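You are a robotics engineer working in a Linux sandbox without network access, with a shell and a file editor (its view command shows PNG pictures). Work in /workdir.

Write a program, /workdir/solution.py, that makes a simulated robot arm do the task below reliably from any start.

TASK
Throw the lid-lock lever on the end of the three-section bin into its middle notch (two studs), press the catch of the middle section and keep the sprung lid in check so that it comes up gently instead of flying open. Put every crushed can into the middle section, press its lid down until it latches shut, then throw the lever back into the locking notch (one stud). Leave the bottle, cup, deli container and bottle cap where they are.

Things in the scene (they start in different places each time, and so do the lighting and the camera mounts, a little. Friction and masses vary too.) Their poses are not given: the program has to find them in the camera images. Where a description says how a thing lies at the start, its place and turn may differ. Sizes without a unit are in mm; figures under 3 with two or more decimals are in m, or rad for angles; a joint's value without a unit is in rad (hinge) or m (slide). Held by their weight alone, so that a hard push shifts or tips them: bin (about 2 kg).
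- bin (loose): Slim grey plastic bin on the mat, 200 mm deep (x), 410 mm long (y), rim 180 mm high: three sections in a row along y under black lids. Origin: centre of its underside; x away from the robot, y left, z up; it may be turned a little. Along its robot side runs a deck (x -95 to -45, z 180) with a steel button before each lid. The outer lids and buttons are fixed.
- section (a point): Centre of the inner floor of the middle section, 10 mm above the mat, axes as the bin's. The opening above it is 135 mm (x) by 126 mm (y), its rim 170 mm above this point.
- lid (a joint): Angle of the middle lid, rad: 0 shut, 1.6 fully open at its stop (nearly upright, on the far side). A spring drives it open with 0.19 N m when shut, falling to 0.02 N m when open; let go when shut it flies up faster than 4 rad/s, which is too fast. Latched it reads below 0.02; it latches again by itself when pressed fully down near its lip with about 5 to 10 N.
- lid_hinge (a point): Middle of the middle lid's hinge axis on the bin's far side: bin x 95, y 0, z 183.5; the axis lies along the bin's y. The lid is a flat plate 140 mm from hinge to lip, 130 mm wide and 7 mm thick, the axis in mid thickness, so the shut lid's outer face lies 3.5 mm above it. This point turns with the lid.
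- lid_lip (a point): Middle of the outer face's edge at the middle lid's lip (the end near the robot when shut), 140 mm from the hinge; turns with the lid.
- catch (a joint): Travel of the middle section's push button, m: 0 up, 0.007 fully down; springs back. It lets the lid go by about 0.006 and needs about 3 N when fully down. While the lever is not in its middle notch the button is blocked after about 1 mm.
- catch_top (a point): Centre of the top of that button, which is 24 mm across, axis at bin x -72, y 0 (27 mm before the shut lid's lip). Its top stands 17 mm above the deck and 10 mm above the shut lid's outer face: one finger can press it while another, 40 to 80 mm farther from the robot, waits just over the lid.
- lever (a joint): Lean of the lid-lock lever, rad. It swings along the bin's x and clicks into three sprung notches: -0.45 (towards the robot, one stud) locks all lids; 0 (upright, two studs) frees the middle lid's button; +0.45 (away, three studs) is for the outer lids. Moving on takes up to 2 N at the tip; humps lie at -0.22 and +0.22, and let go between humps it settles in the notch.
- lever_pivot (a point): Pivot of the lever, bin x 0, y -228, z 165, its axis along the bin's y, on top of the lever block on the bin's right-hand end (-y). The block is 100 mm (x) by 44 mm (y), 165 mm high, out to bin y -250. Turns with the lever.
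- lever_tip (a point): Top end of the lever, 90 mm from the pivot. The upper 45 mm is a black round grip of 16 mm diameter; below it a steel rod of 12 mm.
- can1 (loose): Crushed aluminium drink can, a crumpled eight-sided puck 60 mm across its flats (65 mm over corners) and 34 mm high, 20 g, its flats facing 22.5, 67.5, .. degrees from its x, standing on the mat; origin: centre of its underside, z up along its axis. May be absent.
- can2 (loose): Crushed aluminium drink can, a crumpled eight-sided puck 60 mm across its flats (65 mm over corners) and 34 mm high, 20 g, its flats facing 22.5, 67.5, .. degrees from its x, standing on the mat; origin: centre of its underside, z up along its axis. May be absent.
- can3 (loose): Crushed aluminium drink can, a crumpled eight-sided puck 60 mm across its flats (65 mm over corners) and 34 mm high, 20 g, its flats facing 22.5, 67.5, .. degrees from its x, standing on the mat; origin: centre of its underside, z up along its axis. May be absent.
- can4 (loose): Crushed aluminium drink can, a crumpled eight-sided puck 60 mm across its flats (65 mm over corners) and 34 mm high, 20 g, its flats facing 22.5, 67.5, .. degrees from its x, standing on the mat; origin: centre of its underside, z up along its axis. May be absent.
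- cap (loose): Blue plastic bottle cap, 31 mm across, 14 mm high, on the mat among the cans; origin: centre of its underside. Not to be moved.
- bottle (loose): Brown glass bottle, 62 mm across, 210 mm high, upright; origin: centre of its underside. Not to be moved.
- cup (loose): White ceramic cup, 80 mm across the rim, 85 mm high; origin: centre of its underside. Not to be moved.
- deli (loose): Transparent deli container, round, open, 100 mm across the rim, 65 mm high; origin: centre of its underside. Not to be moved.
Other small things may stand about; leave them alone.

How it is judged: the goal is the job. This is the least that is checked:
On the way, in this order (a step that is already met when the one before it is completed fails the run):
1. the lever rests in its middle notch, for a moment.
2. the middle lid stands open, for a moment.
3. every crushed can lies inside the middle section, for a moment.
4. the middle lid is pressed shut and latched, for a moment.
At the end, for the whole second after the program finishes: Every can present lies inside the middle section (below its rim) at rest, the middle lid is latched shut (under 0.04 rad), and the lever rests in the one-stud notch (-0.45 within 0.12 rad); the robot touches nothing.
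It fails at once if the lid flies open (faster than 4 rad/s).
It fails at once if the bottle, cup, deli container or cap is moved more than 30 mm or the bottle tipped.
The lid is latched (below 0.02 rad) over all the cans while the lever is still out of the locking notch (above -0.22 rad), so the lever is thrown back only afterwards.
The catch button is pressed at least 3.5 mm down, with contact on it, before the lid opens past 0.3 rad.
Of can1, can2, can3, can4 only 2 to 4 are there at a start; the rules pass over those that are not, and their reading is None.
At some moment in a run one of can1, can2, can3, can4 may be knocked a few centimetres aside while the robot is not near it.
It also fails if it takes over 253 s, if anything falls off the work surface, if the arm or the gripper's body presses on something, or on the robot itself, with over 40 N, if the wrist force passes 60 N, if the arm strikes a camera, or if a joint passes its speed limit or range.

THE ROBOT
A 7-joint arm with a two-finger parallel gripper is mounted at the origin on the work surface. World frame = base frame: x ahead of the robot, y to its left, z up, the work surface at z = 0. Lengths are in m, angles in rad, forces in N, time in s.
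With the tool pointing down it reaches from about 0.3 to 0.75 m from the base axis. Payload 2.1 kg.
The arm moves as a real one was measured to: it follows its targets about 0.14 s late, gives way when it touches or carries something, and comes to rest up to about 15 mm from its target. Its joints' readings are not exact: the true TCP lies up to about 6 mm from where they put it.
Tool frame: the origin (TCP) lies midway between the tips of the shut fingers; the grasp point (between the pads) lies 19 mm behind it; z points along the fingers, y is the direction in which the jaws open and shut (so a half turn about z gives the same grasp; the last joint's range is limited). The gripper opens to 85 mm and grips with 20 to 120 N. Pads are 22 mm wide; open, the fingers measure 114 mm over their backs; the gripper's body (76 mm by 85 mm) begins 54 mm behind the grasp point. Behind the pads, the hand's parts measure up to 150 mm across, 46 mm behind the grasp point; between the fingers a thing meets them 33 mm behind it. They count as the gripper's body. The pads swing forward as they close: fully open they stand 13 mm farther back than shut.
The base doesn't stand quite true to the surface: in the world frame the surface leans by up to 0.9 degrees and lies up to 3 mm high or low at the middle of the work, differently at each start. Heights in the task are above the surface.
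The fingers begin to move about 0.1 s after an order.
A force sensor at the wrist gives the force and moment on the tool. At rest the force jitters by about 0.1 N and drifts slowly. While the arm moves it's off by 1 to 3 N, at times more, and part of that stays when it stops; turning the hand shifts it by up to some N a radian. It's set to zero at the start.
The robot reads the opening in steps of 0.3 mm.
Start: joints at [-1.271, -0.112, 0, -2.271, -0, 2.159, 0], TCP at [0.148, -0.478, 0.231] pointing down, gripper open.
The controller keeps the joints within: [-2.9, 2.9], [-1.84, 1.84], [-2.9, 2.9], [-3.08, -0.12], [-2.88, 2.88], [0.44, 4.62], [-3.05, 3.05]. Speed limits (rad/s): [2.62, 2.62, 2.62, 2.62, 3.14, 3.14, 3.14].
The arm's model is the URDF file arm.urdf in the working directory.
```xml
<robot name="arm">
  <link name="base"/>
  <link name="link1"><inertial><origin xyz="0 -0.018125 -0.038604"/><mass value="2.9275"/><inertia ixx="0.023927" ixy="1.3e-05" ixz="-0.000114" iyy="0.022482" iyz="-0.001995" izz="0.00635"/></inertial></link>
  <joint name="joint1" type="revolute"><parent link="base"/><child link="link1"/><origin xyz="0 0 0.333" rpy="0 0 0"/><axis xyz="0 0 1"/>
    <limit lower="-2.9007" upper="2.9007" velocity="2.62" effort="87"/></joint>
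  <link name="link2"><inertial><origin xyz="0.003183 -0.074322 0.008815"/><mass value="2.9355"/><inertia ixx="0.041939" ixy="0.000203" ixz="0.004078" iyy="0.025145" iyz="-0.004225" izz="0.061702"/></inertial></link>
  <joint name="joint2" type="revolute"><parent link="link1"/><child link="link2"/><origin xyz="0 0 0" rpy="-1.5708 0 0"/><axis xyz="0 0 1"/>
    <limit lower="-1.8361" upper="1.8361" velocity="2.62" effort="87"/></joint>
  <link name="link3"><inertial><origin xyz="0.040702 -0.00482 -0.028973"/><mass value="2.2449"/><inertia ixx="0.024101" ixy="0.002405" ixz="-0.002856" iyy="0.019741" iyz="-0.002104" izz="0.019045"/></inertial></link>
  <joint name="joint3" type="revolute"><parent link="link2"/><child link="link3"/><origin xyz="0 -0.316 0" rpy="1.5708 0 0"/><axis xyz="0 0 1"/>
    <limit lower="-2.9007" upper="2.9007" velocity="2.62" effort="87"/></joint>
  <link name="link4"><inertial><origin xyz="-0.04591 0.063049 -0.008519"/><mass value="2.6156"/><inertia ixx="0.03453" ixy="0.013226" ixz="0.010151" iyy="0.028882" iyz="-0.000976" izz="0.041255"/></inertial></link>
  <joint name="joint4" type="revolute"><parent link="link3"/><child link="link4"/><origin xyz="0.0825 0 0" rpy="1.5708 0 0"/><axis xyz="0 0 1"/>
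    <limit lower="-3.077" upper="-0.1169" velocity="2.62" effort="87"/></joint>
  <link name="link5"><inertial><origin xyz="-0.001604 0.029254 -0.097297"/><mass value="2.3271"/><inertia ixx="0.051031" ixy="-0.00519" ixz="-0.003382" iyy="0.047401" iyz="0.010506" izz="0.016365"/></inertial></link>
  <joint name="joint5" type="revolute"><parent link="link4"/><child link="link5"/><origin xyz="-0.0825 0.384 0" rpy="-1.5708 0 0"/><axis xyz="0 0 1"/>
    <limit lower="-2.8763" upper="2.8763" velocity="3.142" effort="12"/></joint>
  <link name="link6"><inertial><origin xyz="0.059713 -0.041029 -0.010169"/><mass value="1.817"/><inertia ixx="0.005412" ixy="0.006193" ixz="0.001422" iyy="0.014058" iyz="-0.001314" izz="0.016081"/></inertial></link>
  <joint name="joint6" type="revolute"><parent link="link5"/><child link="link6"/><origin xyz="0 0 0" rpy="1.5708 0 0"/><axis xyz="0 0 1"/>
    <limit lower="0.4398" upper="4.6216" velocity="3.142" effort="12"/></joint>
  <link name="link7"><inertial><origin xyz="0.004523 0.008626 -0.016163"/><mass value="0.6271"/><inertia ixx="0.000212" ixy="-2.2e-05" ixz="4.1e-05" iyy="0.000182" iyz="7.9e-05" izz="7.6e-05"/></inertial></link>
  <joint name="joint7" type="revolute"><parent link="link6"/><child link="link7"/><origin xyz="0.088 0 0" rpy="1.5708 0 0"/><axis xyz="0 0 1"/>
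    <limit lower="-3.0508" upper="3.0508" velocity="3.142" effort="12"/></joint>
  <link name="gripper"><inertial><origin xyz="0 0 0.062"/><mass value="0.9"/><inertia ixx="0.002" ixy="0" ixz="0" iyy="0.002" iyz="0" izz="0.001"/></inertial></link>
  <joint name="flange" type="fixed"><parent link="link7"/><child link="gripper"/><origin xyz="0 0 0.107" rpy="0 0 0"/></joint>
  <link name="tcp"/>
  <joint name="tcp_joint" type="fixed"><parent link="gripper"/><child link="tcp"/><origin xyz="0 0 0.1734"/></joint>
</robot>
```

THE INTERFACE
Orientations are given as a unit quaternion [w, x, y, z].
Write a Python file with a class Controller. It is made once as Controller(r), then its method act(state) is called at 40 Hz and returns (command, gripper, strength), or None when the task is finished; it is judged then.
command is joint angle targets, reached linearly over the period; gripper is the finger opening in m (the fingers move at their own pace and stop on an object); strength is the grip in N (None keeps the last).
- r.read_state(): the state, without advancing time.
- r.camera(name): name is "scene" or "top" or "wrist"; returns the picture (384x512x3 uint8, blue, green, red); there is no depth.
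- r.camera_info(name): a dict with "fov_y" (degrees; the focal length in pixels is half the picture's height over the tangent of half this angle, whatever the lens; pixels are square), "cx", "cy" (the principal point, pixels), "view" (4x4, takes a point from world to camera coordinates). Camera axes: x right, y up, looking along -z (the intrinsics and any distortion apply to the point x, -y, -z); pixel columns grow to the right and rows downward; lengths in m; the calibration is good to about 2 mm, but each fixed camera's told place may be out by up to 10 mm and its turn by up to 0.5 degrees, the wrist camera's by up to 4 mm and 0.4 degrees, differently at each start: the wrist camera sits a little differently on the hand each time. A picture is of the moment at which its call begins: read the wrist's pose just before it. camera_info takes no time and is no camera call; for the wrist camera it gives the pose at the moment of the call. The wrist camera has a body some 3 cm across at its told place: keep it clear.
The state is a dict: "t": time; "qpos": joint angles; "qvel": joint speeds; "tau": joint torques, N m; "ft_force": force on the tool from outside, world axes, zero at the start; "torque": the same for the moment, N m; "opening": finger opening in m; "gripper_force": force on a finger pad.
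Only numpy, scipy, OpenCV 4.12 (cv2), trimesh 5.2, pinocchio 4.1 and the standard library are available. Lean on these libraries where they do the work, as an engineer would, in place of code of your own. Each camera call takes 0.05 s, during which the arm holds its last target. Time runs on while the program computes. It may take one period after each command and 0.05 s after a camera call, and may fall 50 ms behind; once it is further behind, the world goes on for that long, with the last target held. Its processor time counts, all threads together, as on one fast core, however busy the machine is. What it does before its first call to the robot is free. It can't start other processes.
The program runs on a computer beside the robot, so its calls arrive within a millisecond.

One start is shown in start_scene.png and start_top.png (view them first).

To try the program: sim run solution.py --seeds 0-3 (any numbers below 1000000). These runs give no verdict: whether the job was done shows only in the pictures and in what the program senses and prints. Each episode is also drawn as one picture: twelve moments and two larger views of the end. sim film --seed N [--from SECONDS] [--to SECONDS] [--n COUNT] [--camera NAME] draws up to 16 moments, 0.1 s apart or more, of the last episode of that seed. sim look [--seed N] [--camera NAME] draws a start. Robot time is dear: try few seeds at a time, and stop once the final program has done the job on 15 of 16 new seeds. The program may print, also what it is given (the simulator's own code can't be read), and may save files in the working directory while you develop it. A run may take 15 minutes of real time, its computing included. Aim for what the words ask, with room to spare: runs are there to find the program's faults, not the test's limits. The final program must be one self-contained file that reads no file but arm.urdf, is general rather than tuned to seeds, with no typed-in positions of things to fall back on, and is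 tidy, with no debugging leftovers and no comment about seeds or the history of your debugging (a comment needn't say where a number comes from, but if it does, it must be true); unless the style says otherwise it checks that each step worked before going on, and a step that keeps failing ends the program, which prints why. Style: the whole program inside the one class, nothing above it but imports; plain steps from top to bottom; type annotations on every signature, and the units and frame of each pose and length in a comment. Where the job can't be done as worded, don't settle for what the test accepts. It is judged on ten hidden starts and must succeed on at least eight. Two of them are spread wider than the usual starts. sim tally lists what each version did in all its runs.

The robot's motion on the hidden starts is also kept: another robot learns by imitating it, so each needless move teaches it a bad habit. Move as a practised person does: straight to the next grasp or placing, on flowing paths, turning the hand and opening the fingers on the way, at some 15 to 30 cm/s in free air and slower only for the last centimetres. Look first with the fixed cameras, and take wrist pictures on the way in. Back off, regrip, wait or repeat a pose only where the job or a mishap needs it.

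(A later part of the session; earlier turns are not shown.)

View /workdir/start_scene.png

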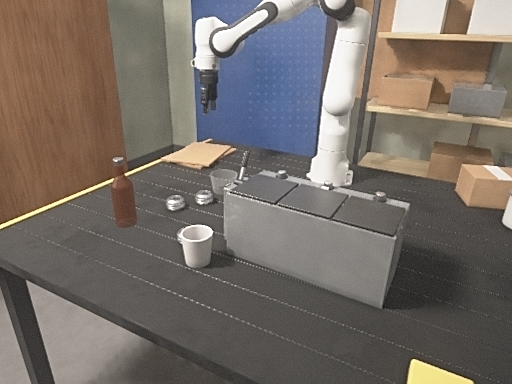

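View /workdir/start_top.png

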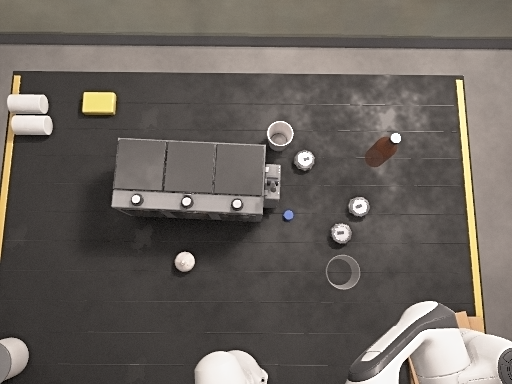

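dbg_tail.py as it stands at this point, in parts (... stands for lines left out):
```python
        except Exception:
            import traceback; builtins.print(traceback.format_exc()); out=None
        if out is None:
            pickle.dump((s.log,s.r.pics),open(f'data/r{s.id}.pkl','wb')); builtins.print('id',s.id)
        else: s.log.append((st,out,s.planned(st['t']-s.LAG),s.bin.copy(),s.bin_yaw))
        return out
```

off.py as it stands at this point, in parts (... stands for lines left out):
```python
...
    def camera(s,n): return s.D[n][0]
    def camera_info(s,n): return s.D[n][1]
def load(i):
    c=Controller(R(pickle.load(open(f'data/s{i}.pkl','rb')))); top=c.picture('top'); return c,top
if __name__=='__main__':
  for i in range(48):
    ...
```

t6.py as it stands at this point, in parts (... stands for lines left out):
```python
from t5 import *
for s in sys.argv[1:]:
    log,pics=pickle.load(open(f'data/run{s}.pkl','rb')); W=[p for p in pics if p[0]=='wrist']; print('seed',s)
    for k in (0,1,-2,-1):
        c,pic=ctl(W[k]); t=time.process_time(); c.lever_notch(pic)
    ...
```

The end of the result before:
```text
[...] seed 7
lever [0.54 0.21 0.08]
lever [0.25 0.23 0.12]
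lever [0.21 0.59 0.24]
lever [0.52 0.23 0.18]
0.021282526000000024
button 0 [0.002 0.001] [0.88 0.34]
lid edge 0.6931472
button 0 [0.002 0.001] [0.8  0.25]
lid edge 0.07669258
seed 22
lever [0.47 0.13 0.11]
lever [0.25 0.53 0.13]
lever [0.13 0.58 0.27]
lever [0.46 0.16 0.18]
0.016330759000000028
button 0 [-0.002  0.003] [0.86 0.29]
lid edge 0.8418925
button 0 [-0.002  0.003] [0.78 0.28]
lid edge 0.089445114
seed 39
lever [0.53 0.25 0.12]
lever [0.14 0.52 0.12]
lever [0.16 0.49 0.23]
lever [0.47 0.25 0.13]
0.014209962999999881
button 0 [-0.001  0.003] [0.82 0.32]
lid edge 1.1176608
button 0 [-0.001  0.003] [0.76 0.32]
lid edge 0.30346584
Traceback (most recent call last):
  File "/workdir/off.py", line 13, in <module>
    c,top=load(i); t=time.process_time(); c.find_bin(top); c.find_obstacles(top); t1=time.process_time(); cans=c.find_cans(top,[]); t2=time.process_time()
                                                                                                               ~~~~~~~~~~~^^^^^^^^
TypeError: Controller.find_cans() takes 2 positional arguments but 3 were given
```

```bash
cd /workdir; python3 - <<'E'
s=open('/workdir/solution.py').read()
s=s.replace("shifts = np.mgrid[-9:10, -9:10].reshape(2, -1).T  # pixels allowed for the calibration",
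"""scale = np.linalg.norm(camera[0, :3]) / (camera[2] @ np.r_[self.at(0, self.LEVER_Y, 0.24)[:3], 1])
        shifts = np.mgrid[-7:8, -7:8].reshape(2, -1).T * 0.0007 * scale  # pixels: room for errors""")
s=s.replace("edge = np.median(np.ptp(grey, axis=0))","edge = np.median(abs(grey[2:] - grey[:-2]).max(axis=0))")
s=s.replace("np.linspace(hull, hull + sides, 8, endpoint=False)","np.linspace(hull, hull + sides, 6, endpoint=False)")
s=s.replace("            fits[lean] = match","            self.hulls = getattr(self, 'hulls', []) + [hull]\n            fits[lean] = match")
open('/workdir/solution.py','w').write(s)
E
cat >> t6.py <<'E'
    row=[]
    for k in (0,1,-2,-1):
        c,pic=ctl(W[k]); c.lever_notch(pic); im=pic[0].copy(); cv2.polylines(im,[h.astype(np.int32) for h in c.hulls],True,(0,255,0)); row.append(im)
    rows=globals().get('rows',[])+[np.hstack(row)]
cv2.imwrite('m.png',np.vstack(rows))
E
python3 t6.py 7 22 39 | grep -v button
```

View /workdir/m.png

```text
seed 7
lever [0.58 0.18 0.07]
lever [0.25 0.37 0.15]
lever [0.25 0.58 0.34]
lever [0.56 0.31 0.21]
0.01068425900000003
lid edge 0.498991
lid edge 0.036557674
lever [0.58 0.18 0.07]
lever [0.25 0.37 0.15]
lever [0.25 0.58 0.34]
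lever [0.56 0.31 0.21]
seed 22
lever [0.42 0.14 0.16]
lever [0.26 0.51 0.16]
lever [0.28 0.62 0.3 ]
lever [0.45 0.22 0.19]
0.007173782999999934
lid edge 0.53351736
lid edge 0.03125286
lever [0.42 0.14 0.16]
lever [0.26 0.51 0.16]
lever [0.28 0.62 0.3 ]
lever [0.45 0.22 0.19]
seed 39
lever [0.57 0.25 0.1 ]
lever [0.24 0.54 0.18]
lever [0.21 0.47 0.24]
lever [0.47 0.28 0.14]
0.01261277900000013
lid edge 0.80485106
lid edge 0.10638046
lever [0.57 0.25 0.1 ]
lever [0.24 0.54 0.18]
lever [0.21 0.47 0.24]
lever [0.47 0.28 0.14]
```

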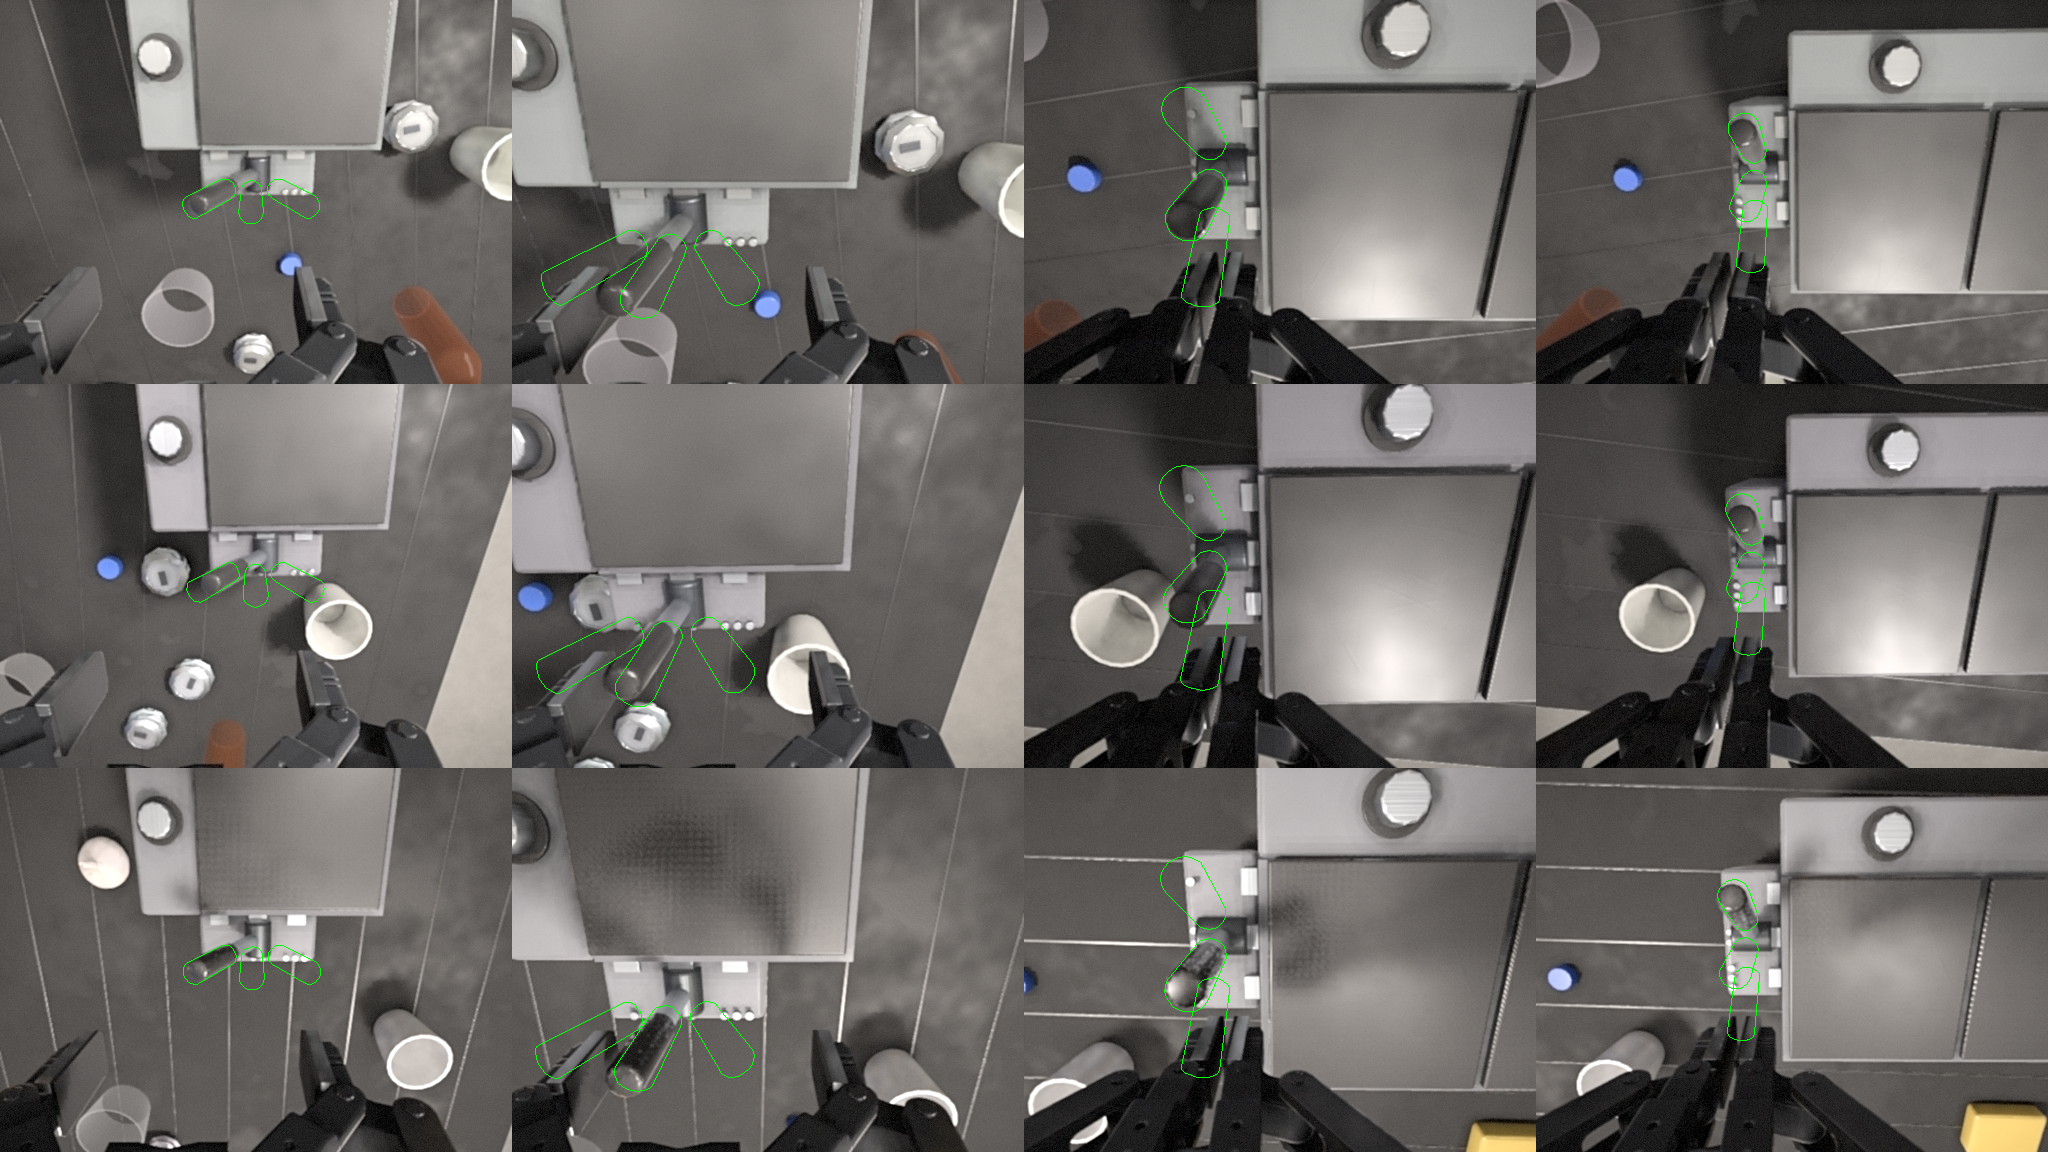

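```bash
cd /workdir; cat > solution.py <<'E'
from collections.abc import Callable, Generator
from typing import Any

import cv2
import numpy as np
import pinocchio as pin


class Controller:
    """Unlocks and opens the middle section, puts the cans in, shuts it and locks it again.

    Lengths are in m, angles in rad, forces in N, times in s. "World" is the robot's base frame;
    "bin" has its origin under the bin's centre, x away from the robot, y left, z up.
    A pose is [x, y, z, yaw, lean x, lean y] of the TCP in the world frame: yaw is the heading of
    the tool's x axis, and lean is the way the fingers point away from straight down.
    Steps that take time are generators; each yield is one control period.
    """

    Step = Generator[None, None, Any]
    Picture = tuple[np.ndarray, np.ndarray]  # the image; the 3x4 matrix from world (m) to pixels

    # The bin (m, bin frame)
    BUTTON_X, BUTTON_Z, BUTTON_PITCH, BUTTON_TRAVEL = -0.072, 0.197, 0.135, 0.007
    HINGE_X, HINGE_Z, LID_FACE = 0.095, 0.1835, 0.0035
    LEVER_Y, PIVOT_Z, GRIP_RADIUS = -0.228, 0.165, 0.008
    MOUTH_X = 0.015  # where cans are let go: in the opening, clear of the raised lid
    BOXES = np.array([  # centre x y, half sizes x y, height of: body, lever block, lever, open lid
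        (0, 0, 0.100, 0.205, 0.197), (0, LEVER_Y, 0.050, 0.022, 0.165),
        (0, LEVER_Y, 0.010, 0.010, 0.255), (HINGE_X, 0, 0.008, 0.065, 0.325)])
    LID_OPEN, LOCKED, UPRIGHT = 1.6, -0.45, 0.0  # rad: the lid's stop and two of the lever's notches

    # Spheres that enclose the open hand: x, y, z, radius (m, tool frame)
    FINGER = np.array([(0.005, 0.047, -0.019, 0.007), (-0.005, 0.047, -0.019, 0.007),
                       (0, 0.046, -0.038, 0.013), (0, 0.056, -0.066, 0.020), (0, 0.040, -0.092, 0.024)])
    HAND = np.vstack([FINGER, FINGER * [1, -1, 1, 1], (0, 0, -0.110, 0.045), (0, 0, -0.150, 0.045),
                      (0, 0, -0.205, 0.050), (0.042, 0.042, -0.198, 0.032),
                      (-0.084, -0.025, -0.142, 0.024), (-0.055, -0.015, -0.155, 0.022)])
    # Spheres that enclose the wrist: outward, left, up from the last joint, radius (m)
    WRIST = np.array([(0, 0, 0, 0.055), (-0.088, 0, 0, 0.058), (-0.088, 0.05, 0, 0.052),
                      (-0.088, 0.09, 0, 0.048), (-0.16, 0.08, 0.05, 0.045)])
    TOOL_LENGTH = 0.28  # m from the last joint to the TCP

    # Round things seen from above: height above the mat (m), radius (m) and weight of each rim.
    # A positive weight stands for a rim that is brighter inside than outside.
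    BUTTON_RIMS = ((BUTTON_Z, 0.012, 0.6), (0.185, 0.018, -0.4))
    CAN_RIMS = ((0.020, 0.032, 1.0),)
    WORK_AREA = (0.55, 0.0, 0.33, 0.63)  # m, world: centre x y and half sizes of the area searched
    GREY = (1 / 3, 1 / 3, 1 / 3)  # weights of blue, green and red
    LOG = np.log(np.arange(256, dtype=np.float32) + 20)  # pixel value to log brightness

    # The arm's servo: stiffness and damping in the joints and at the flange, and its drives (SI)
    JOINT_K = np.diag([37.0, 30, 50, 25, 35, 25, 10])
    JOINT_D = np.diag([4.7, 6, 5, 5.4, 3, 2.1, 1])
    FLANGE_K = np.diag([400.0, 400, 400, 15, 15, 15])
    FLANGE_D = np.diag([37.0, 37, 37, 2, 2, 2])
    DRIVE_INERTIA = np.array([0.08, 0.17, 0.1, 0.14, 0.04, 0.05, 0.04])
    FRICTION = np.array([1.0, 1.3, 0.35, 0.85, 0.25, 0.33, 0.36])
    LAG = 0.09  # s by which the arm trails its plan

    FAST, FEELING = 0.27, 0.03  # m/s: in free air, and feeling for a contact
    ACROSS = -np.pi / 2  # rad: yaw against the bin that puts the jaws along its x
    WIDE = 0.084  # m: the fingers fully open
    GRIP = 25.0  # N
    CARRY_Z = 0.30  # m above the mat: TCP height at which a held can clears all but the open lid
    TRIES = 4

    def __init__(self, r: Any) -> None:
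        cv2.setNumThreads(1)
        self.r = r
        self.model = pin.buildModelFromUrdf("arm.urdf")
        self.data = self.model.createData()
        self.tcp = self.model.getFrameId("tcp")
        self.flange = self.model.getFrameId("gripper")
        self.state = r.read_state()
        self.q = np.array(self.state["qpos"])  # rad: planned joint angles
        self.trim = np.zeros(7)  # N m: integral term of the servo
        self.lead = 0.0  # s by which the next joint targets run ahead
        self.origin = self.pose_now()  # pose from which the strokes start
        self.strokes: list[tuple] = []  # moves under way; they add up, which rounds the corners
        self.opening = self.WIDE
        self.bin = np.zeros(3)  # m, world: the bin's origin
        self.bin_yaw = 0.0  # rad, world
        self.top_bias = np.zeros(2)  # m, world x y: wrist camera's places less the top camera's
        self.posts = np.zeros((0, 4))  # upright cylinders to avoid: x, y, radius, height (m, world)
        self.cans: list[np.ndarray] = []  # still on the mat: x, y (m, world), heading (rad, world)
        self.shut_detail = 0.0  # edge strength behind the shut lid in the scene picture
        self.job = self.do_job()

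    def act(self, state: dict) -> tuple[np.ndarray, float, float] | None:
        self.state = state
        try:
            next(self.job)
        except StopIteration:
            return None
        except RuntimeError as reason:
            print(f"Stopped: {reason}")
            return None
        return self.servo(), self.opening, self.GRIP

    # ------------------------------------------------------------------ the job

    def do_job(self) -> Step:
        top = yield from self.picture("top")
        self.find_bin(top)
        self.find_obstacles(top)
        self.find_cans(top)
        if not self.cans:
            raise RuntimeError("no cans are to be seen")
        self.shut_detail = self.detail_behind_lid((yield from self.picture("scene")))
        yield from self.insist(self.unlock, "the lever would not go into its middle notch")
        yield from self.insist(self.open_lid, "the lid would not open")
        self.find_cans((yield from self.picture("top")))
        while self.cans:
            yield from self.insist(self.move_can, "a can could not be brought to the bin")
        yield from self.insist(self.shut_lid, "the fingers kept missing the lid")
        yield from self.insist(self.lock, "the lever would not go into the locking notch")

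    def insist(self, step: Callable[[], Step], complaint: str) -> Step:
        """Repeats a step until it reports success, and ends the program after a few tries."""
        for _ in range(self.TRIES):
            if (yield from step()):
                return
        raise RuntimeError(complaint)

    def unlock(self) -> Step:
        """Comes down astride the lever and pushes it upright with the near finger."""
        x, y, z = -0.021, self.LEVER_Y, 0.213  # m, bin: the TCP astride the lever
        self.go(self.at(x, y, 0.32, self.ACROSS))
        yield from self.until_left(0.25)
        self.go(self.at(x, y, z, self.ACROSS), 0.16)
        yield from self.wait(0.13)
        shift = self.sight_button((yield from self.picture("wrist")), -1)
        self.top_bias += shift
        self.posts[:, :2] += shift
        yield from self.until_left(0.15)
        self.go(self.at(self.WIDE / 2 - 0.012, y, z + 0.012, self.ACROSS), 0.08)
        yield from self.until_left(0.03)
        return self.lever_notch((yield from self.picture("wrist"))) == self.UPRIGHT

    def open_lid(self) -> Step:
        """Presses the catch with the near finger, then leads the lid up under the far one."""
        gap = 0.050  # m between the pads
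        near, far = -gap / 2 - 0.004, gap / 2  # m from the TCP: middle of one tip, edge of the other
        tipped, rocked = -0.085, 0.04  # rad of lean along the bin's x

        # The hand is tipped so that the far finger lies on the lid before the catch lets go.
        self.go(self.tip_at(near, self.BUTTON_X, 0.228, tipped), 0.22)
        yield from self.wait(0.4)
        self.opening = gap
        yield from self.until_left(0.38)
        self.sight_button((yield from self.picture("wrist")), 0)
        yield from self.until_left(0.15)
        self.go(self.tip_at(near, self.BUTTON_X, self.BUTTON_Z + 0.012, tipped), 0.08)
        yield from self.until_left(0.1)
        trim = self.trim.copy()
        pressed = yield from self.press(7.5, 0.04)

        # Rocking back on the button lets the lid rise past the catch before the button comes up.
        self.go(self.goal() + self.tip_at(near, 0, 0, rocked) - self.tip_at(near, 0, 0, tipped), 0.1)
        yield from self.until_left(-0.03)
        self.ease_off(trim)
        if pressed:
            bottom = self.tip_at(near, self.BUTTON_X, self.BUTTON_Z - self.BUTTON_TRAVEL, rocked)
            self.bin[2] += self.pose_now()[2] - bottom[2]

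        arc = [self.tip_at(far, *self.lid_point(angle, 0.115), rocked + self.lean_for_lid(angle))
               for angle in np.linspace(0.1, self.LID_OPEN + 0.04, 32)]
        self.go(np.array(arc), 0.13)
        yield from self.until_left(0.15)
        self.go(self.goal() + self.at(0.004, 0, 0.06) - self.at(0, 0, 0))
        yield from self.until_left(0.33)
        return self.detail_behind_lid((yield from self.picture("scene"))) < 0.65 * self.shut_detail

    def move_can(self) -> Step:
        """Takes the can that is easiest to get at to the bin, and looks at what is left."""
        if not self.cans:
            return True
        can, grasp = self.choose_grasp()
        if not (yield from self.reach(can, grasp)):
            return False
        self.opening = 0.04
        yield from self.wait(0.36)
        if not self.holding():
            yield from self.back_off()
            return False

        mouth = self.at(self.MOUTH_X, 0, self.CARRY_Z)
        self.go(self.raised(self.goal(), self.CARRY_Z))
        yield from self.until_left(0.6)
        yield from self.travel(mouth)
        yield from self.until_left(0.4)
        if not self.holding():
            yield from self.back_off()
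            return False

        self.go(self.raised(mouth, 0.165), 0.22)
        yield from self.until_left(0.05)
        self.opening = 0.074
        self.forget(can)
        yield from self.wait(0.1)
        self.find_cans((yield from self.picture("top")))
        yield from self.wait(0.05)
        self.go(mouth)
        yield from self.until_left(0.35)
        return True

    def reach(self, can: np.ndarray, grasp: np.ndarray) -> Step:
        """Brings the open fingers down round a can, steering by the wrist camera on the way."""
        self.opening = self.WIDE
        yield from self.travel(self.raised(grasp, self.CARRY_Z))
        yield from self.until_left(0.55)
        self.go(grasp + [0, 0, 0.025, 0, 0, 0])
        for height, slack in ((0.21, 0.05), (0.12, 0.012)):  # m: above the grasp, largest correction
            while self.planned(self.state["t"] - self.LAG)[2] > grasp[2] + height:
                yield
            seen = self.sight_can((yield from self.picture("wrist")), can)
            if seen is None:
                self.forget(can)
                yield from self.back_off()
                return False
            shift = np.r_[seen - can[:2], 0, 0, 0, 0]
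            can[:2] = seen
            moved = np.linalg.norm(shift)
            if moved > slack or (moved > 0.015 and self.clearance(grasp[None] + shift, can)[0] < 0.015):
                # The can has been knocked aside: rise, so that a new grasp can be chosen.
                self.halt()
                self.go(self.raised(self.goal(), self.CARRY_Z))
                yield from self.until_left(0.2)
                return False
            self.nudge(shift[:2])
        limit = self.state["ft_force"][2] + 12.0  # N: more means a finger has landed on something
        yield from self.until_left(0.3)
        self.go(self.goal() - [0, 0, 0.025, 0, 0, 0], 0.08)
        while self.time_left() > 0.08:
            if self.state["ft_force"][2] > limit:
                yield from self.back_off()
                return False
            yield
        return True

    def back_off(self) -> Step:
        """After a mishap: lets go, clears the top camera's view and finds the cans afresh."""
        self.halt()
        self.opening = self.WIDE
        yield from self.wait(0.3)
        self.go(self.raised(self.goal(), self.CARRY_Z))
        yield from self.until_left(0.4)
        yield from self.travel(self.at(self.MOUTH_X, 0, self.CARRY_Z))
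        yield from self.until_left(0.0)
        self.find_cans((yield from self.picture("top")))

    def shut_lid(self) -> Step:
        """Reaches over the lid, draws it down with the fingertips and presses it until it latches."""
        self.opening = 0.005
        arc = []
        for angle in np.linspace(self.LID_OPEN + 0.2, 0.08, 33):
            x, z = self.lid_point(angle, 0.128 - 0.007 * angle)
            lean = self.lean_for_lid(angle)
            arc.append(self.at(x + 0.011 + 0.03 * lean, 0, z, 0, lean))  # half a pad behind the lid
        over = 0.35  # m above the mat: clear of the raised lid's lip
        self.go(self.raised(self.goal(), over))
        yield from self.until_left(0.3)
        self.go(self.raised(arc[0], over))
        yield from self.until_left(0.25)
        self.go(arc[0])
        yield from self.until_left(0.22)
        self.go(np.array(arc), 0.16)
        yield from self.until_left(0.1)

        # The fingers lift only a little before the look, so an unlatched lid stays in check.
        for force in (10.0, 14.0, 18.0):
            trim = self.trim.copy()
            pressed = yield from self.press(force, 0.05)
            self.ease_off(trim)
            if not pressed:
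                return False
            self.go(self.raised(self.goal(), 0.218), 0.1)
            yield from self.until_left(0.1)
            wrist = yield from self.picture("wrist")
            self.sight_button(wrist, 0)
            if self.lid_is_down(wrist):
                return True
        raise RuntimeError("the lid would not latch")

    def lock(self) -> Step:
        """Draws the lever towards the robot from behind and lifts away."""
        y, z = self.LEVER_Y, 0.228  # m, bin: where the fingertips meet the grip
        self.go(self.at(0.038, y, z), 0.24)
        yield from self.until_left(0.1)
        self.go(self.at(-0.005, y, z - 0.003), 0.08)
        yield from self.until_left(0.0)
        self.go(self.at(0.025, y, 0.275))
        yield from self.until_left(-self.LAG)
        return self.lever_notch((yield from self.picture("wrist"))) == self.LOCKED

    def holding(self) -> bool:
        """Whether the fingers have stopped at about the width of a can (m)."""
        return 0.052 < self.state["opening"] < 0.072

    def forget(self, can: np.ndarray) -> None:
        self.cans = [other for other in self.cans if other is not can]

    # ------------------------------------------------------------------ geometry

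    def at(self, x: float, y: float, z: float, yaw: float = 0.0, lean: float = 0.0) -> np.ndarray:
        """World pose for a place in the bin frame, a yaw against the bin and a lean along its x."""
        c, s = np.cos(self.bin_yaw), np.sin(self.bin_yaw)
        place = self.bin + [c * x - s * y, s * x + c * y, z]
        return np.r_[place, self.bin_yaw + yaw, c * lean, s * lean]

    def tip_at(self, side: float, x: float, z: float, lean: float) -> np.ndarray:
        """World pose that puts a fingertip, `side` (m) along the jaws from the TCP, at bin x, z (m)."""
        back = 0.003  # m by which the half-open fingertips stand behind the TCP
        c, s = np.cos(lean), np.sin(lean)
        return self.at(x - side * c + back * s, 0, z - side * s - back * c, self.ACROSS, lean)

    def raised(self, pose: np.ndarray, height: float) -> np.ndarray:
        """The same pose at another height (m above the mat)."""
        return np.r_[pose[:2], self.bin[2] + height, pose[3:]]

    def in_bin(self, points: np.ndarray) -> np.ndarray:
        """Takes points (m, last axis x y z) from the world frame to the bin frame."""
        return (points - self.bin) @ pin.rpy.rpyToMatrix(0.0, 0.0, self.bin_yaw)

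    def lid_point(self, angle: float, radius: float) -> tuple[float, float]:
        """Bin x and z (m) of the point on the lid's outer face at a distance (m) from the hinge."""
        c, s = np.cos(angle), np.sin(angle)
        return (self.HINGE_X - radius * c + self.LID_FACE * s,
                self.HINGE_Z + radius * s + self.LID_FACE * c)

    def lean_for_lid(self, angle: float) -> float:
        """Outward lean (rad) that keeps the raised lid within reach when the bin stands far out."""
        distance = np.linalg.norm(self.at(self.HINGE_X, 0, 0)[:2])
        return np.clip(3.0 * (distance - 0.61), 0, 0.5) * min(angle / self.LID_OPEN, 1.0) ** 2

    @staticmethod
    def rotation(pose: np.ndarray) -> np.ndarray:
        """The tool's axes in the world frame."""
        return pin.exp3(np.array([pose[5], -pose[4], 0.0])) @ pin.rpy.rpyToMatrix(np.pi, 0, pose[3])

    def clearance(self, poses: np.ndarray, can: np.ndarray | None = None) -> np.ndarray:
        """For each pose, the gap (m) from the open hand or the wrist to anything but the given can."""
        posts = np.vstack([self.posts] + [(*other[:2], 0.033, 0.034) for other in self.cans
                                          if other is not can])
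        axes = np.array([self.rotation(pose) for pose in poses])
        joints = poses[:, :3] - self.TOOL_LENGTH * axes[:, :, 2]
        outward = np.array([pin.rpy.rpyToMatrix(0.0, 0.0, np.arctan2(y, x)) for x, y, _ in joints])
        centres = np.hstack([poses[:, None, :3] + self.HAND[:, :3] @ axes.transpose(0, 2, 1),
                             joints[:, None] + self.WRIST[:, :3] @ outward.transpose(0, 2, 1)])
        local = self.in_bin(centres)[:, :, None]
        past_boxes = np.maximum(abs(local[..., :2] - self.BOXES[:, :2]) - self.BOXES[:, 2:4], 0)
        past_posts = np.linalg.norm(centres[:, :, None, :2] - posts[:, :2], axis=3) - posts[:, 2]
        aside = np.dstack([np.linalg.norm(past_boxes, axis=3), np.maximum(past_posts, 0)])
        above = np.maximum(local[..., 2] - np.r_[self.BOXES[:, 4], posts[:, 3]], 0)
        return (np.hypot(aside, above).min(axis=2) - np.r_[self.HAND[:, 3], self.WRIST[:, 3]]).min(axis=1)

    def choose_grasp(self) -> tuple[np.ndarray, np.ndarray]:
        """The can and the grasp pose with room around them, least turning and jaws on the flats."""
        costs, choices = [], []
        for can in self.cans:
            yaws = can[2] + np.arange(-16, 17) * np.pi / 8
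            yaws = yaws[abs(yaws - np.arctan2(can[1], can[0])) < 2.6]  # the last joint's range
            yaw, lean = (grid.ravel() for grid in np.meshgrid(yaws, [0.0, -0.2, 0.2, -0.42, 0.42]))
            way = lean[:, None] * np.c_[np.cos(yaw), np.sin(yaw)]
            height = np.full(len(yaw), self.bin[2] + 0.009)
            poses = np.c_[can[:2] + 0.012 * way, height, yaw, way]
            stretch = np.linalg.norm(poses[:, :2] - self.TOOL_LENGTH * way, axis=1)  # m to the wrist
            cost = (200 * np.maximum(0.022 - self.clearance(poses, can), 0)
                    + 200 * abs(stretch - np.clip(stretch, 0.30, 0.73))
                    + 0.3 * abs(yaw - self.bin_yaw) + 2.0 * abs(lean)
                    + 0.4 * np.cos(4 * (yaw - can[2])) ** 2)
            costs.append(cost.min())
            choices.append((can, poses[cost.argmin()]))
        return choices[int(np.argmin(costs))]

    # ------------------------------------------------------------------ seeing

    def picture(self, name: str) -> Step:
        """Takes a Picture. The targets run ahead first, so that the arm glides through the call."""
        self.lead = 0.025
        yield
        self.lead = 0.0
        info = self.r.camera_info(name)
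        image = self.r.camera(name)
        self.state = self.r.read_state()
        f = image.shape[0] / 2 / np.tan(np.radians(info["fov_y"]) / 2)
        lens = np.array([[f, 0, -info["cx"]], [0, -f, -info["cy"]], [0, 0, -1]])
        return image, lens @ np.array(info["view"])[:3]

    def pixels(self, camera: np.ndarray, points: np.ndarray) -> np.ndarray:
        """Pixel column and row of points (m, bin frame, last axis x y z)."""
        world = self.bin + points @ pin.rpy.rpyToMatrix(0.0, 0.0, self.bin_yaw).T
        projected = world @ camera[:, :3].T + camera[:, 3]
        return (projected[..., :2] / projected[..., 2:]).astype(np.float32)

    def plan_view(self, picture: Picture, area: tuple, height: float, step: float,
                  colour: tuple = GREY) -> np.ndarray:
        """Log brightness on a level plane (m above the mat): rows along world x, columns along y.

        area is x, y of the centre and the half sizes (m, world); step is the size of a cell (m).
        """
        image, camera = picture
        x, y, half_x, half_y = area
        cells = np.array([[0, step, x - half_x], [step, 0, y - half_y],
                          [0, 0, self.bin[2] + height], [0, 0, 1]])
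        size = (round(2 * half_y / step) + 1, round(2 * half_x / step) + 1)
        view = cv2.warpPerspective(image, camera @ cells, size, borderMode=cv2.BORDER_REPLICATE,
                                   flags=cv2.INTER_LINEAR | cv2.WARP_INVERSE_MAP)
        return cv2.transform(cv2.LUT(view, self.LOG), np.float32([colour]))

    def find_round(self, picture: Picture, area: tuple, rims: tuple, step: float, faint: float,
                   colour: tuple = GREY) -> np.ndarray:
        """Places where the edges fit the rims, best first: rows of x, y (m, world), fit (up to 1).

        Edges with a slope per cell below `faint` count for little.
        """
        margin = max(radius for _, radius, _ in rims) + 3 * step
        area = (area[0], area[1], area[2] + margin, area[3] + margin)
        fit = 0.0
        for height, radius, weight in rims:
            view = self.plan_view(picture, area, height, step, colour)
            du, dv = cv2.Sobel(view, -1, 1, 0, scale=1 / 8), cv2.Sobel(view, -1, 0, 1, scale=1 / 8)
            slope = np.sqrt(du * du + dv * dv + faint**2)
            n = int(radius / step) + 2
            v, u = np.mgrid[-n:n + 1, -n:n + 1].astype(np.float32)
            distance = np.hypot(u, v) + 1e-6
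            ring = np.clip(1 - abs(distance - radius / step) / 1.3, 0, 1)
            ring *= -weight / ring.sum() / distance
            fit = fit + cv2.filter2D(du / slope, -1, ring * u) + cv2.filter2D(dv / slope, -1, ring * v)
        n = int(margin / step)
        peaks = (fit == cv2.dilate(fit, np.ones((n, n), np.uint8))) & (fit > 0.2)
        i, j = np.nonzero(peaks[n:-n, n:-n]) + np.array([[n], [n]])
        peak = fit[i, j]
        di, dj = [(after - before) / (4 * peak - 2 * before - 2 * after + 1e-6) for before, after
                  in ((fit[i - 1, j], fit[i + 1, j]), (fit[i, j - 1], fit[i, j + 1]))]
        found = np.c_[area[0] - area[2] + (i + di) * step, area[1] - area[3] + (j + dj) * step, peak]
        return found[np.argsort(-peak)]

    def find_bin(self, top: Picture) -> None:
        """Places the bin by its three buttons, which stand evenly in a row."""
        spots = self.find_round(top, self.WORK_AREA, self.BUTTON_RIMS, 0.002, 0.03)[:40]
        best = 0.0
        for right in spots:
            for left in spots:
                dx, dy = left[:2] - right[:2]
                if abs(np.hypot(dx, dy) - 2 * self.BUTTON_PITCH) > 0.012 or dy < abs(dx):
                    continue
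                centre = (left[:2] + right[:2]) / 2
                for middle in spots[np.linalg.norm(spots[:, :2] - centre, axis=1) < 0.005]:
                    if left[2] + middle[2] + right[2] > best:
                        best = left[2] + middle[2] + right[2]
                        self.bin_yaw = np.arctan2(-dx, dy)
                        self.bin[:2] += middle[:2] - self.at(self.BUTTON_X, 0, 0)[:2]
        if best < 1.5:
            raise RuntimeError("the bin is not to be seen")

    def find_obstacles(self, top: Picture) -> None:
        """Places the bottle, the cup, the deli container and the cap."""
        brown, blue = (0, -1, 1), (1.2, 0, -0.9)
        for rims, step, faint, colour, shape in (  # shape: radius and height (m) of each cylinder
            (((0.010, 0.031, 0.5), (0.120, 0.031, 0.5)), 0.004, 0.04, brown,
             ((0.031, 0.160), (0.016, 0.210))),
            (((0.085, 0.041, 1.0),), 0.003, 0.10, self.GREY, ((0.040, 0.085),)),
            (((0.065, 0.052, 0.5), (0.065, 0.047, -0.5)), 0.0025, 0.03, self.GREY, ((0.050, 0.065),)),
            (((0.010, 0.016, 1.0),), 0.003, 0.06, blue, ((0.016, 0.014),)),
        ):
            for x, y, _ in self.find_round(top, self.WORK_AREA, rims, step, faint, colour)[:1]:
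                self.posts = np.vstack([self.posts] + [(x, y, *size) for size in shape])

    def find_cans(self, top: Picture) -> None:
        """Updates the cans on the mat. If fewer show than are known, the unseen ones are kept."""
        cans = []
        for spot in self.find_round(top, self.WORK_AREA, self.CAN_RIMS, 0.004, 0.06):
            place = spot[:2] + self.top_bias
            if spot[2] > 0.55 and not self.hidden(top[1], place):
                heading = self.can_heading(top, spot[:2])
                if heading is not None:
                    cans.append(np.r_[place, heading])
        apart = [min((np.linalg.norm(known[:2] - can[:2]) for can in cans), default=0.0)
                 for known in self.cans]
        self.cans = cans + [self.cans[i] for i in np.argsort(apart)[len(cans):]]

    def can_heading(self, top: Picture, place: np.ndarray) -> float | None:
        """Heading (rad, world) of the dark tab on a can at x, y (m, world); None if it is no can."""
        view = self.plan_view(top, (*place, 0.03, 0.03), 0.034, 0.001)
        radius = np.hypot(*np.mgrid[-30:31, -30:31])  # mm
        dark = cv2.morphologyEx(cv2.GaussianBlur(view, (0, 0), 1.5), cv2.MORPH_BLACKHAT,
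                                cv2.getStructuringElement(cv2.MORPH_ELLIPSE, (17, 17))) * (radius < 18)
        depth = np.sort(dark.ravel())[-60]
        # Glare can wash the tab out; the top then shines white inside the duller shoulder.
        shine = np.median(view[radius < 16])
        glare = shine > self.LOG[240] and shine - np.median(view[abs(radius - 26) < 3]) > 0.22
        if depth < 0.22 and not glare:
            return None
        m = cv2.moments(np.maximum(dark - 0.6 * depth, 0))
        return np.arctan2(2 * m["mu11"], m["mu02"] - m["mu20"]) / 2

    def hidden(self, camera: np.ndarray, place: np.ndarray) -> bool:
        """Whether the bin or the arm stands between a camera and a can at x, y (m, world)."""
        ray = np.linspace([*place, 0.034], -np.linalg.solve(camera[:, :3], camera[:, 3]), 150)
        local = self.in_bin(ray)[:, None]
        boxes = self.BOXES[:2]
        inside = (abs(local[..., :2] - boxes[:, :2]) < boxes[:, 2:4] + 0.003).all(axis=2)
        tcp = self.pose_now()[:3]
        joints = np.array([joint.translation for joint in self.data.oMi] + [tcp])
        arm = np.linspace(joints[:-1], joints[1:], 6).reshape(-1, 1, 3)
        return bool((inside & (local[..., 2] < boxes[:, 4] - 0.01)).any()
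                    or np.linalg.norm(arm - ray, axis=2).min() < 0.09)

    def sight_button(self, wrist: Picture, index: int) -> np.ndarray:
        """Corrects the bin's place and the move under way by a button (-1 right, 0 middle).

        Returns the correction (m, world x y).
        """
        expected = self.at(self.BUTTON_X, index * self.BUTTON_PITCH, 0)[:2]
        spots = self.find_round(wrist, (*expected, 0.033, 0.033), self.BUTTON_RIMS, 0.0015, 0.03)
        if not len(spots) or spots[0, 2] < 0.4:
            raise RuntimeError("the wrist camera does not see the button")
        shift = spots[0, :2] - expected
        self.bin[:2] += shift
        self.nudge(shift)
        return shift

    def sight_can(self, wrist: Picture, can: np.ndarray) -> np.ndarray | None:
        """x, y (m, world) of the can nearest its expected place in a wrist picture, if any."""
        spots = self.find_round(wrist, (*can[:2], 0.07, 0.07), self.CAN_RIMS, 0.002, 0.04)
        spots = spots[spots[:, 2] > 0.52, :2]
        return spots[np.linalg.norm(spots - can[:2], axis=1).argmin()] if len(spots) else None

    def lever_notch(self, wrist: Picture) -> float:
        """Lean (rad) of the notch near which the outline of the lever's grip best fits the picture."""
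        image, camera = wrist
        gradient = np.dstack(np.gradient(cv2.GaussianBlur(self.LOG[image[..., 1]], (0, 0), 1.2))[::-1])
        notches = np.repeat([self.LOCKED, self.UPRIGHT, -self.LOCKED], 3)
        turn = np.linspace(-np.pi / 2, np.pi / 2, 9)[:, None]
        fits = []
        for lean in notches + np.tile([-0.07, 0.0, 0.07], 3):
            # The grip's axis, 45 to 82 mm from the pivot; the outline is two sides and a round end.
            axis = np.linspace(0.045, 0.082, 12)[:, None] * [np.sin(lean), 0, np.cos(lean)]
            axis += [0, self.LEVER_Y, self.PIVOT_Z]
            middle = self.pixels(camera, axis)
            radius = np.linalg.norm(self.pixels(camera, axis + [self.GRIP_RADIUS, 0, 0]) - middle, axis=1)
            along = (middle[-1] - middle[0]) / np.linalg.norm(middle[-1] - middle[0])
            side = along[::-1] * [1, -1]
            normals = np.vstack([[side] * 12, [-side] * 12, np.cos(turn) * along + np.sin(turn) * side])
            index = np.r_[0:12, 0:12, [11] * 9]
            outline = middle[index] + radius[index, None] * normals
            shifts = np.mgrid[-5:6, -5:6].reshape(2, -1, 1).transpose(1, 2, 0) * 0.11 * radius[-1]
            edge = cv2.remap(gradient, (outline + shifts).astype(np.float32), None, cv2.INTER_LINEAR)
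            match = abs((edge * normals).sum(2)) - abs((edge * normals[:, ::-1] * [1, -1]).sum(2))
            fits.append((match / np.sqrt((edge**2).sum(2) + 0.015**2)).mean(axis=1).max())
        return float(notches[np.argmax(fits)])

    def lid_is_down(self, wrist: Picture) -> bool:
        """Whether the strip just behind the shut lid's lip is plain; a lid ajar shows its edge there."""
        image, camera = wrist
        x, y = np.mgrid[-0.037:-0.021:17j, -0.05:0.05:15j]  # m, bin
        strip = self.pixels(camera, np.dstack([x, y, np.full_like(x, self.HINGE_Z + self.LID_FACE)]))
        grey = self.LOG[cv2.remap(image[..., 1], strip, None, cv2.INTER_LINEAR)]
        return bool(np.median(abs(grey[2:] - grey[:-2]).max(axis=0)) < 0.25)

    def detail_behind_lid(self, scene: Picture) -> float:
        """Strength of the edges where the open lid stands; its plain face hides those of the deck."""
        image, camera = scene
        y, z = np.mgrid[-0.04:0.04:30j, 0.03:0.11:30j]  # m from the middle of the hinge, bin axes
        face = self.pixels(camera, np.dstack([np.full_like(y, self.HINGE_X), y, self.HINGE_Z + z]))
        edges = np.hypot(*np.gradient(cv2.GaussianBlur(self.LOG[image[..., 1]], (0, 0), 1.0)))
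        return float(cv2.remap(edges, face, None, cv2.INTER_LINEAR).mean())

    # ------------------------------------------------------------------ moving

    def go(self, path: np.ndarray, speed: float = FAST) -> None:
        """Adds a stroke (speed in m/s) from the end of the plan to a pose, or through rows of poses."""
        path = np.vstack([self.goal(), path]) - self.goal()
        steps = np.diff(path, axis=0)
        turning = np.linalg.norm(steps[:, 3:] * [0.19, 0.3, 0.3], axis=1)  # m that a turn counts for
        along = np.r_[0, np.cumsum(np.maximum(np.linalg.norm(steps[:, :3], axis=1), turning) + 1e-9)]
        length, acceleration = along[-1], 0.7  # m, m/s^2
        ramp = max(min(speed / acceleration, np.sqrt(length / acceleration)), 0.15)
        self.strokes.append((self.state["t"], max(length / speed, ramp), ramp, along / length, path))

    def travel(self, pose: np.ndarray) -> Step:
        """Starts the level move to a pose, curving round the open lid if that is in the way."""
        if self.clearance(np.linspace(self.goal(), pose, 20)).min() < 0.03:
            self.go(self.at(self.MOUTH_X, -0.14, self.CARRY_Z))
            yield from self.until_left(0.4)
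        self.go(pose)

    def nudge(self, shift: np.ndarray) -> None:
        """Shifts the plan sideways (m, world x y) while it runs."""
        ramp = max(np.sqrt(np.linalg.norm(shift) / 0.7), 0.17)
        path = np.array([np.zeros(6), np.r_[shift, 0, 0, 0, 0]])
        self.strokes.append((self.state["t"], ramp, ramp, np.array([0.0, 1.0]), path))

    def goal(self) -> np.ndarray:
        """The pose at the end of the plan."""
        return self.origin + sum(stroke[-1][-1] for stroke in self.strokes)

    def planned(self, t: float) -> np.ndarray:
        """The pose that the plan holds for a time: each stroke speeds up, cruises and slows down."""
        pose = self.origin.copy()
        for start, span, ramp, along, path in self.strokes:
            u = np.maximum([t - start, t - start - span], 0) / ramp
            run = np.where(u < 1, u / 2 - np.sin(np.pi * u) / (2 * np.pi), u - 0.5)
            index = np.interp((run[0] - run[1]) * ramp / span, along, np.arange(len(path)))
            i = min(int(index), len(path) - 2)
            pose += path[i] + (index - i) * (path[i + 1] - path[i])
        return pose

    def halt(self) -> None:
        self.origin, self.strokes = self.planned(self.state["t"]), []

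    def wait(self, seconds: float) -> Step:
        end = self.state["t"] + seconds
        while self.state["t"] < end:
            yield

    def time_left(self) -> float:
        return max((sum(stroke[:3]) for stroke in self.strokes), default=0.0) - self.state["t"]

    def until_left(self, seconds: float) -> Step:
        """Runs until the plan has this much time left, so that the next stroke can overlap it."""
        yield from self.wait(self.time_left() - seconds)

    def press(self, force: float, depth: float) -> Step:
        """Sinks by at most `depth` (m) until the hand bears this force; reports whether it does."""
        limit = self.state["ft_force"][2] + force
        self.go(self.goal() - [0, 0, depth, 0, 0, 0], self.FEELING)
        while self.state["ft_force"][2] < limit and self.time_left() > 0:
            yield
        self.halt()
        return self.state["ft_force"][2] >= limit

    def ease_off(self, trim: np.ndarray) -> None:
        """Stops pressing: the plan takes the hand's height and the servo its trim from before."""
        self.halt()
        self.origin[2], self.trim = self.pose_now()[2], trim

    def pose_now(self) -> np.ndarray:
        """The pose by the joints' readings."""
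        pin.framesForwardKinematics(self.model, self.data, np.array(self.state["qpos"]))
        tool = self.data.oMf[self.tcp]
        axes = tool.rotation
        return np.r_[tool.translation, np.arctan2(axes[1, 0], axes[0, 0]), axes[:2, 2]]

    def jacobian(self, q: np.ndarray, frame: int) -> np.ndarray:
        return pin.computeFrameJacobian(self.model, self.data, q, frame, pin.LOCAL_WORLD_ALIGNED)

    def within_range(self, q: np.ndarray, margin: float) -> np.ndarray:
        return np.clip(q, self.model.lowerPositionLimit + margin, self.model.upperPositionLimit - margin)

    def joints_for(self, pose: np.ndarray) -> np.ndarray:
        """Joint angles for a pose near the last one, with the elbow kept upright."""
        q, axes = self.q, self.rotation(pose)
        upright = np.diag([0, 0, 1e-3, 0, 1e-5, 0, 0])
        for _ in range(3):
            pin.framesForwardKinematics(self.model, self.data, q)
            tool = self.data.oMf[self.tcp]
            error = np.r_[pose[:3] - tool.translation, pin.log3(axes @ tool.rotation.T)]
            jacobian = self.jacobian(q, self.tcp)
            step = np.linalg.solve(jacobian.T @ jacobian + upright + 1e-5 * np.eye(7),
                                   jacobian.T @ error - upright @ q)
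            q = self.within_range(q + step, 0.1)
            q[3] = min(q[3], -0.62)  # rad: the elbow stays short of straight
        return q

    def servo(self) -> np.ndarray:
        """Joint targets that keep the soft arm on the plan, allowing for its mass, drag and friction."""
        t, dt = self.state["t"], self.LAG / 2
        while self.strokes and sum(self.strokes[0][:3]) < t - self.LAG:
            self.origin = self.origin + self.strokes.pop(0)[-1][-1]
        due, self.q, ahead = [self.joints_for(self.planned(t - k * dt)) for k in (2, 1, 0)]
        speed = (ahead - due) / (2 * dt)
        acceleration = np.clip((ahead - 2 * self.q + due) / dt**2, -6, 6)
        jacobian = self.jacobian(self.q, self.flange)
        stiffness = self.JOINT_K + jacobian.T @ self.FLANGE_K @ jacobian
        damping = self.JOINT_D + jacobian.T @ self.FLANGE_D @ jacobian
        error = due - self.state["qpos"]
        self.trim = self.trim + 0.07 * stiffness @ error / max(1.0, abs(error).max() / 0.012)
        motion = pin.rnea(self.model, self.data, self.q, speed, acceleration).copy()
        motion -= pin.computeGeneralizedGravity(self.model, self.data, self.q)
        torque = (motion + self.DRIVE_INERTIA * acceleration + damping @ speed
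                  + self.FRICTION * np.tanh(speed / 0.02) + self.trim)
        return self.within_range(self.q + self.lead * speed + np.linalg.solve(stiffness, torque), 0.04)
E
cat > dbg_tail.py <<'E'

import pickle, gc
gc.disable()
_Base = Controller
class _R:
    def __init__(s, r): s.r=r; s.pics=[]
    def read_state(s): return s.r.read_state()
    def camera_info(s,n): return s.r.camera_info(n)
    def camera(s,n):
        st=s.r.read_state(); i=s.r.camera_info(n); im=s.r.camera(n); s.pics.append((n,st,i,im,s.c.bin.copy(),s.c.bin_yaw)); return im
class Controller(_Base):
    def __init__(s, r):
        s.id=int(r.camera_info('top')['view'][0][3]*1e6); s.log=[]
        R=_R(r); R.c=s; super().__init__(R)
    def p(s,*a): print('%.2f'%s.state['t'],*a)
    def find_round(s,pic,area,*a,**k):
        o=super().find_round(pic,area,*a,**k)
        if area[2]<.1: s.p('  sight',(o[:1,:2]-area[:2]).round(4),o[:2,2].round(2))
        return o
    def find_cans(s,top):
        old=[c.copy() for c in s.cans]; super().find_cans(top)
        s.p('cans',len(s.cans),'moved',[round(min(float(np.linalg.norm(c[:2]-o[:2])) for o in old),3) for c in s.cans] if old else '')
    def choose_grasp(s):
        c,g=super().choose_grasp(); s.p('grasp',g.round(3),'room',s.clearance(g[None],c).round(3)); return c,g
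    def holding(s):
        o=super().holding()
        if not o or abs(s.state['opening']-.06)>.002: s.p('holding',o,s.state['opening'])
        return o
    def insist(s,step,c):
        def w():
            o=yield from step()
            if not o: s.p('RETRY',c)
            return o
        yield from super().insist(w,c)
    def ease_off(s,t): s.p('press z',round(s.pose_now()[2],4),'F',s.state['ft_force'].round(1)); super().ease_off(t)
    def detail_behind_lid(s,p): o=super().detail_behind_lid(p); s.p('detail %.3f'%o); return o
    def act(s, st):
        try: out=super().act(st)
        except Exception:
            import traceback; print(traceback.format_exc()); out=None
        if out is None:
            pickle.dump((s.log,s.r.pics),open(f'data/r{s.id}.pkl','wb')); print('id',s.id)
        else: s.log.append((st,out,s.planned(st['t']-s.LAG),s.bin.copy(),s.bin_yaw))
        return out
E
cat > off.py <<'E'
import pickle,numpy as np,time,sys,re
src=open('solution.py').read()
src=src.replace("        return float(notches[np.argmax(fits)])","        self.fits=np.reshape(fits,(3,3)).max(1)\n        return float(notches[np.argmax(fits)])")
src=src.replace("        return bool(np.median(abs(grey","        self.edge=np.median(abs(grey[2:] - grey[:-2]).max(axis=0))\n        return bool(np.median(abs(grey")
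ns={}; exec(src,ns); Controller=ns['Controller']
np.set_printoptions(precision=3,suppress=True,linewidth=170)
class R:
    def __init__(s,D): s.D=D
    def read_state(s): return s.D['state']
    def camera(s,n): return s.D[n][0]
    def camera_info(s,n): return s.D[n][1]
def pic(c,n):
    g=c.picture(n); next(g)
    try: next(g)
    except StopIteration as e: return e.value
def load(i):
    c=Controller(R(pickle.load(open(f'data/s{i}.pkl','rb')))); return c,pic(c,'top')
def ctl(p):
    n,st,info,im,bn,by=p
    c=Controller(R({'state':st,n:(im,info)})); c.bin=bn.copy(); c.bin_yaw=by; return c,pic(c,n)
if __name__=='__main__':
  N=[];Dt=[];rooms=[]
  for i in range(48):
    c,top=load(i); c.find_bin(top); c.find_obstacles(top); t=time.process_time(); c.find_cans(top); t=time.process_time()-t
    N.append(len(c.cans)); Dt.append(c.detail_behind_lid(pic(c,'scene')))
    while c.cans:
        can,g=c.choose_grasp(); rooms.append((round(c.clearance(g[None],can)[0],3),i)); c.forget(can)
  print(''.join(map(str,N)),t); print('442342423342222223234233432433323242334322234224'); print(np.sort(Dt)[:5]); print(sorted(rooms)[:8])
E
python3 off.py
cat > t6.py <<'E'
from off import *
for s in sys.argv[1:]:
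    log,pics=pickle.load(open(f'data/run{s}.pkl','rb')); W=[p for p in pics if p[0]=='wrist']; o=[]
    for k in (0,1,-2,-1):
        c,p=ctl(W[k]); c.lever_notch(p); o.append(c.fits.round(2))
    for k in (-4,-3,-2):
        c,p=ctl(W[k]); 
        try: c.sight_button(p,0); c.lid_is_down(p); o.append(round(float(c.edge),2))
        except RuntimeError: pass
    print(s,*o)
E
python3 t6.py 7 22 39
```

```text
442342423342222223234233432433323243343242234224 0.03502187699999837
442342423342222223234233432433323242334322234224
[0.03  0.033 0.036 0.037 0.038]
[(np.float64(0.008), 7), (np.float64(0.019), 4), (np.float64(0.021), 13), (np.float64(0.021), 36), (np.float64(0.022), 21), (np.float64(0.022), 37), (np.float64(0.022), 43), (np.float64(0.022), 46)]
7 [0.69 0.19 0.09] [0.27 0.57 0.19] [0.32 0.73 0.32] [0.66 0.26 0.17] 0.5 0.04
22 [0.71 0.18 0.12] [0.26 0.71 0.12] [0.32 0.7  0.39] [0.63 0.21 0.18] 0.53 0.03
39 [0.66 0.26 0.1 ] [0.21 0.56 0.19] [0.15 0.67 0.29] [0.71 0.24 0.08] 0.8 0.11
```

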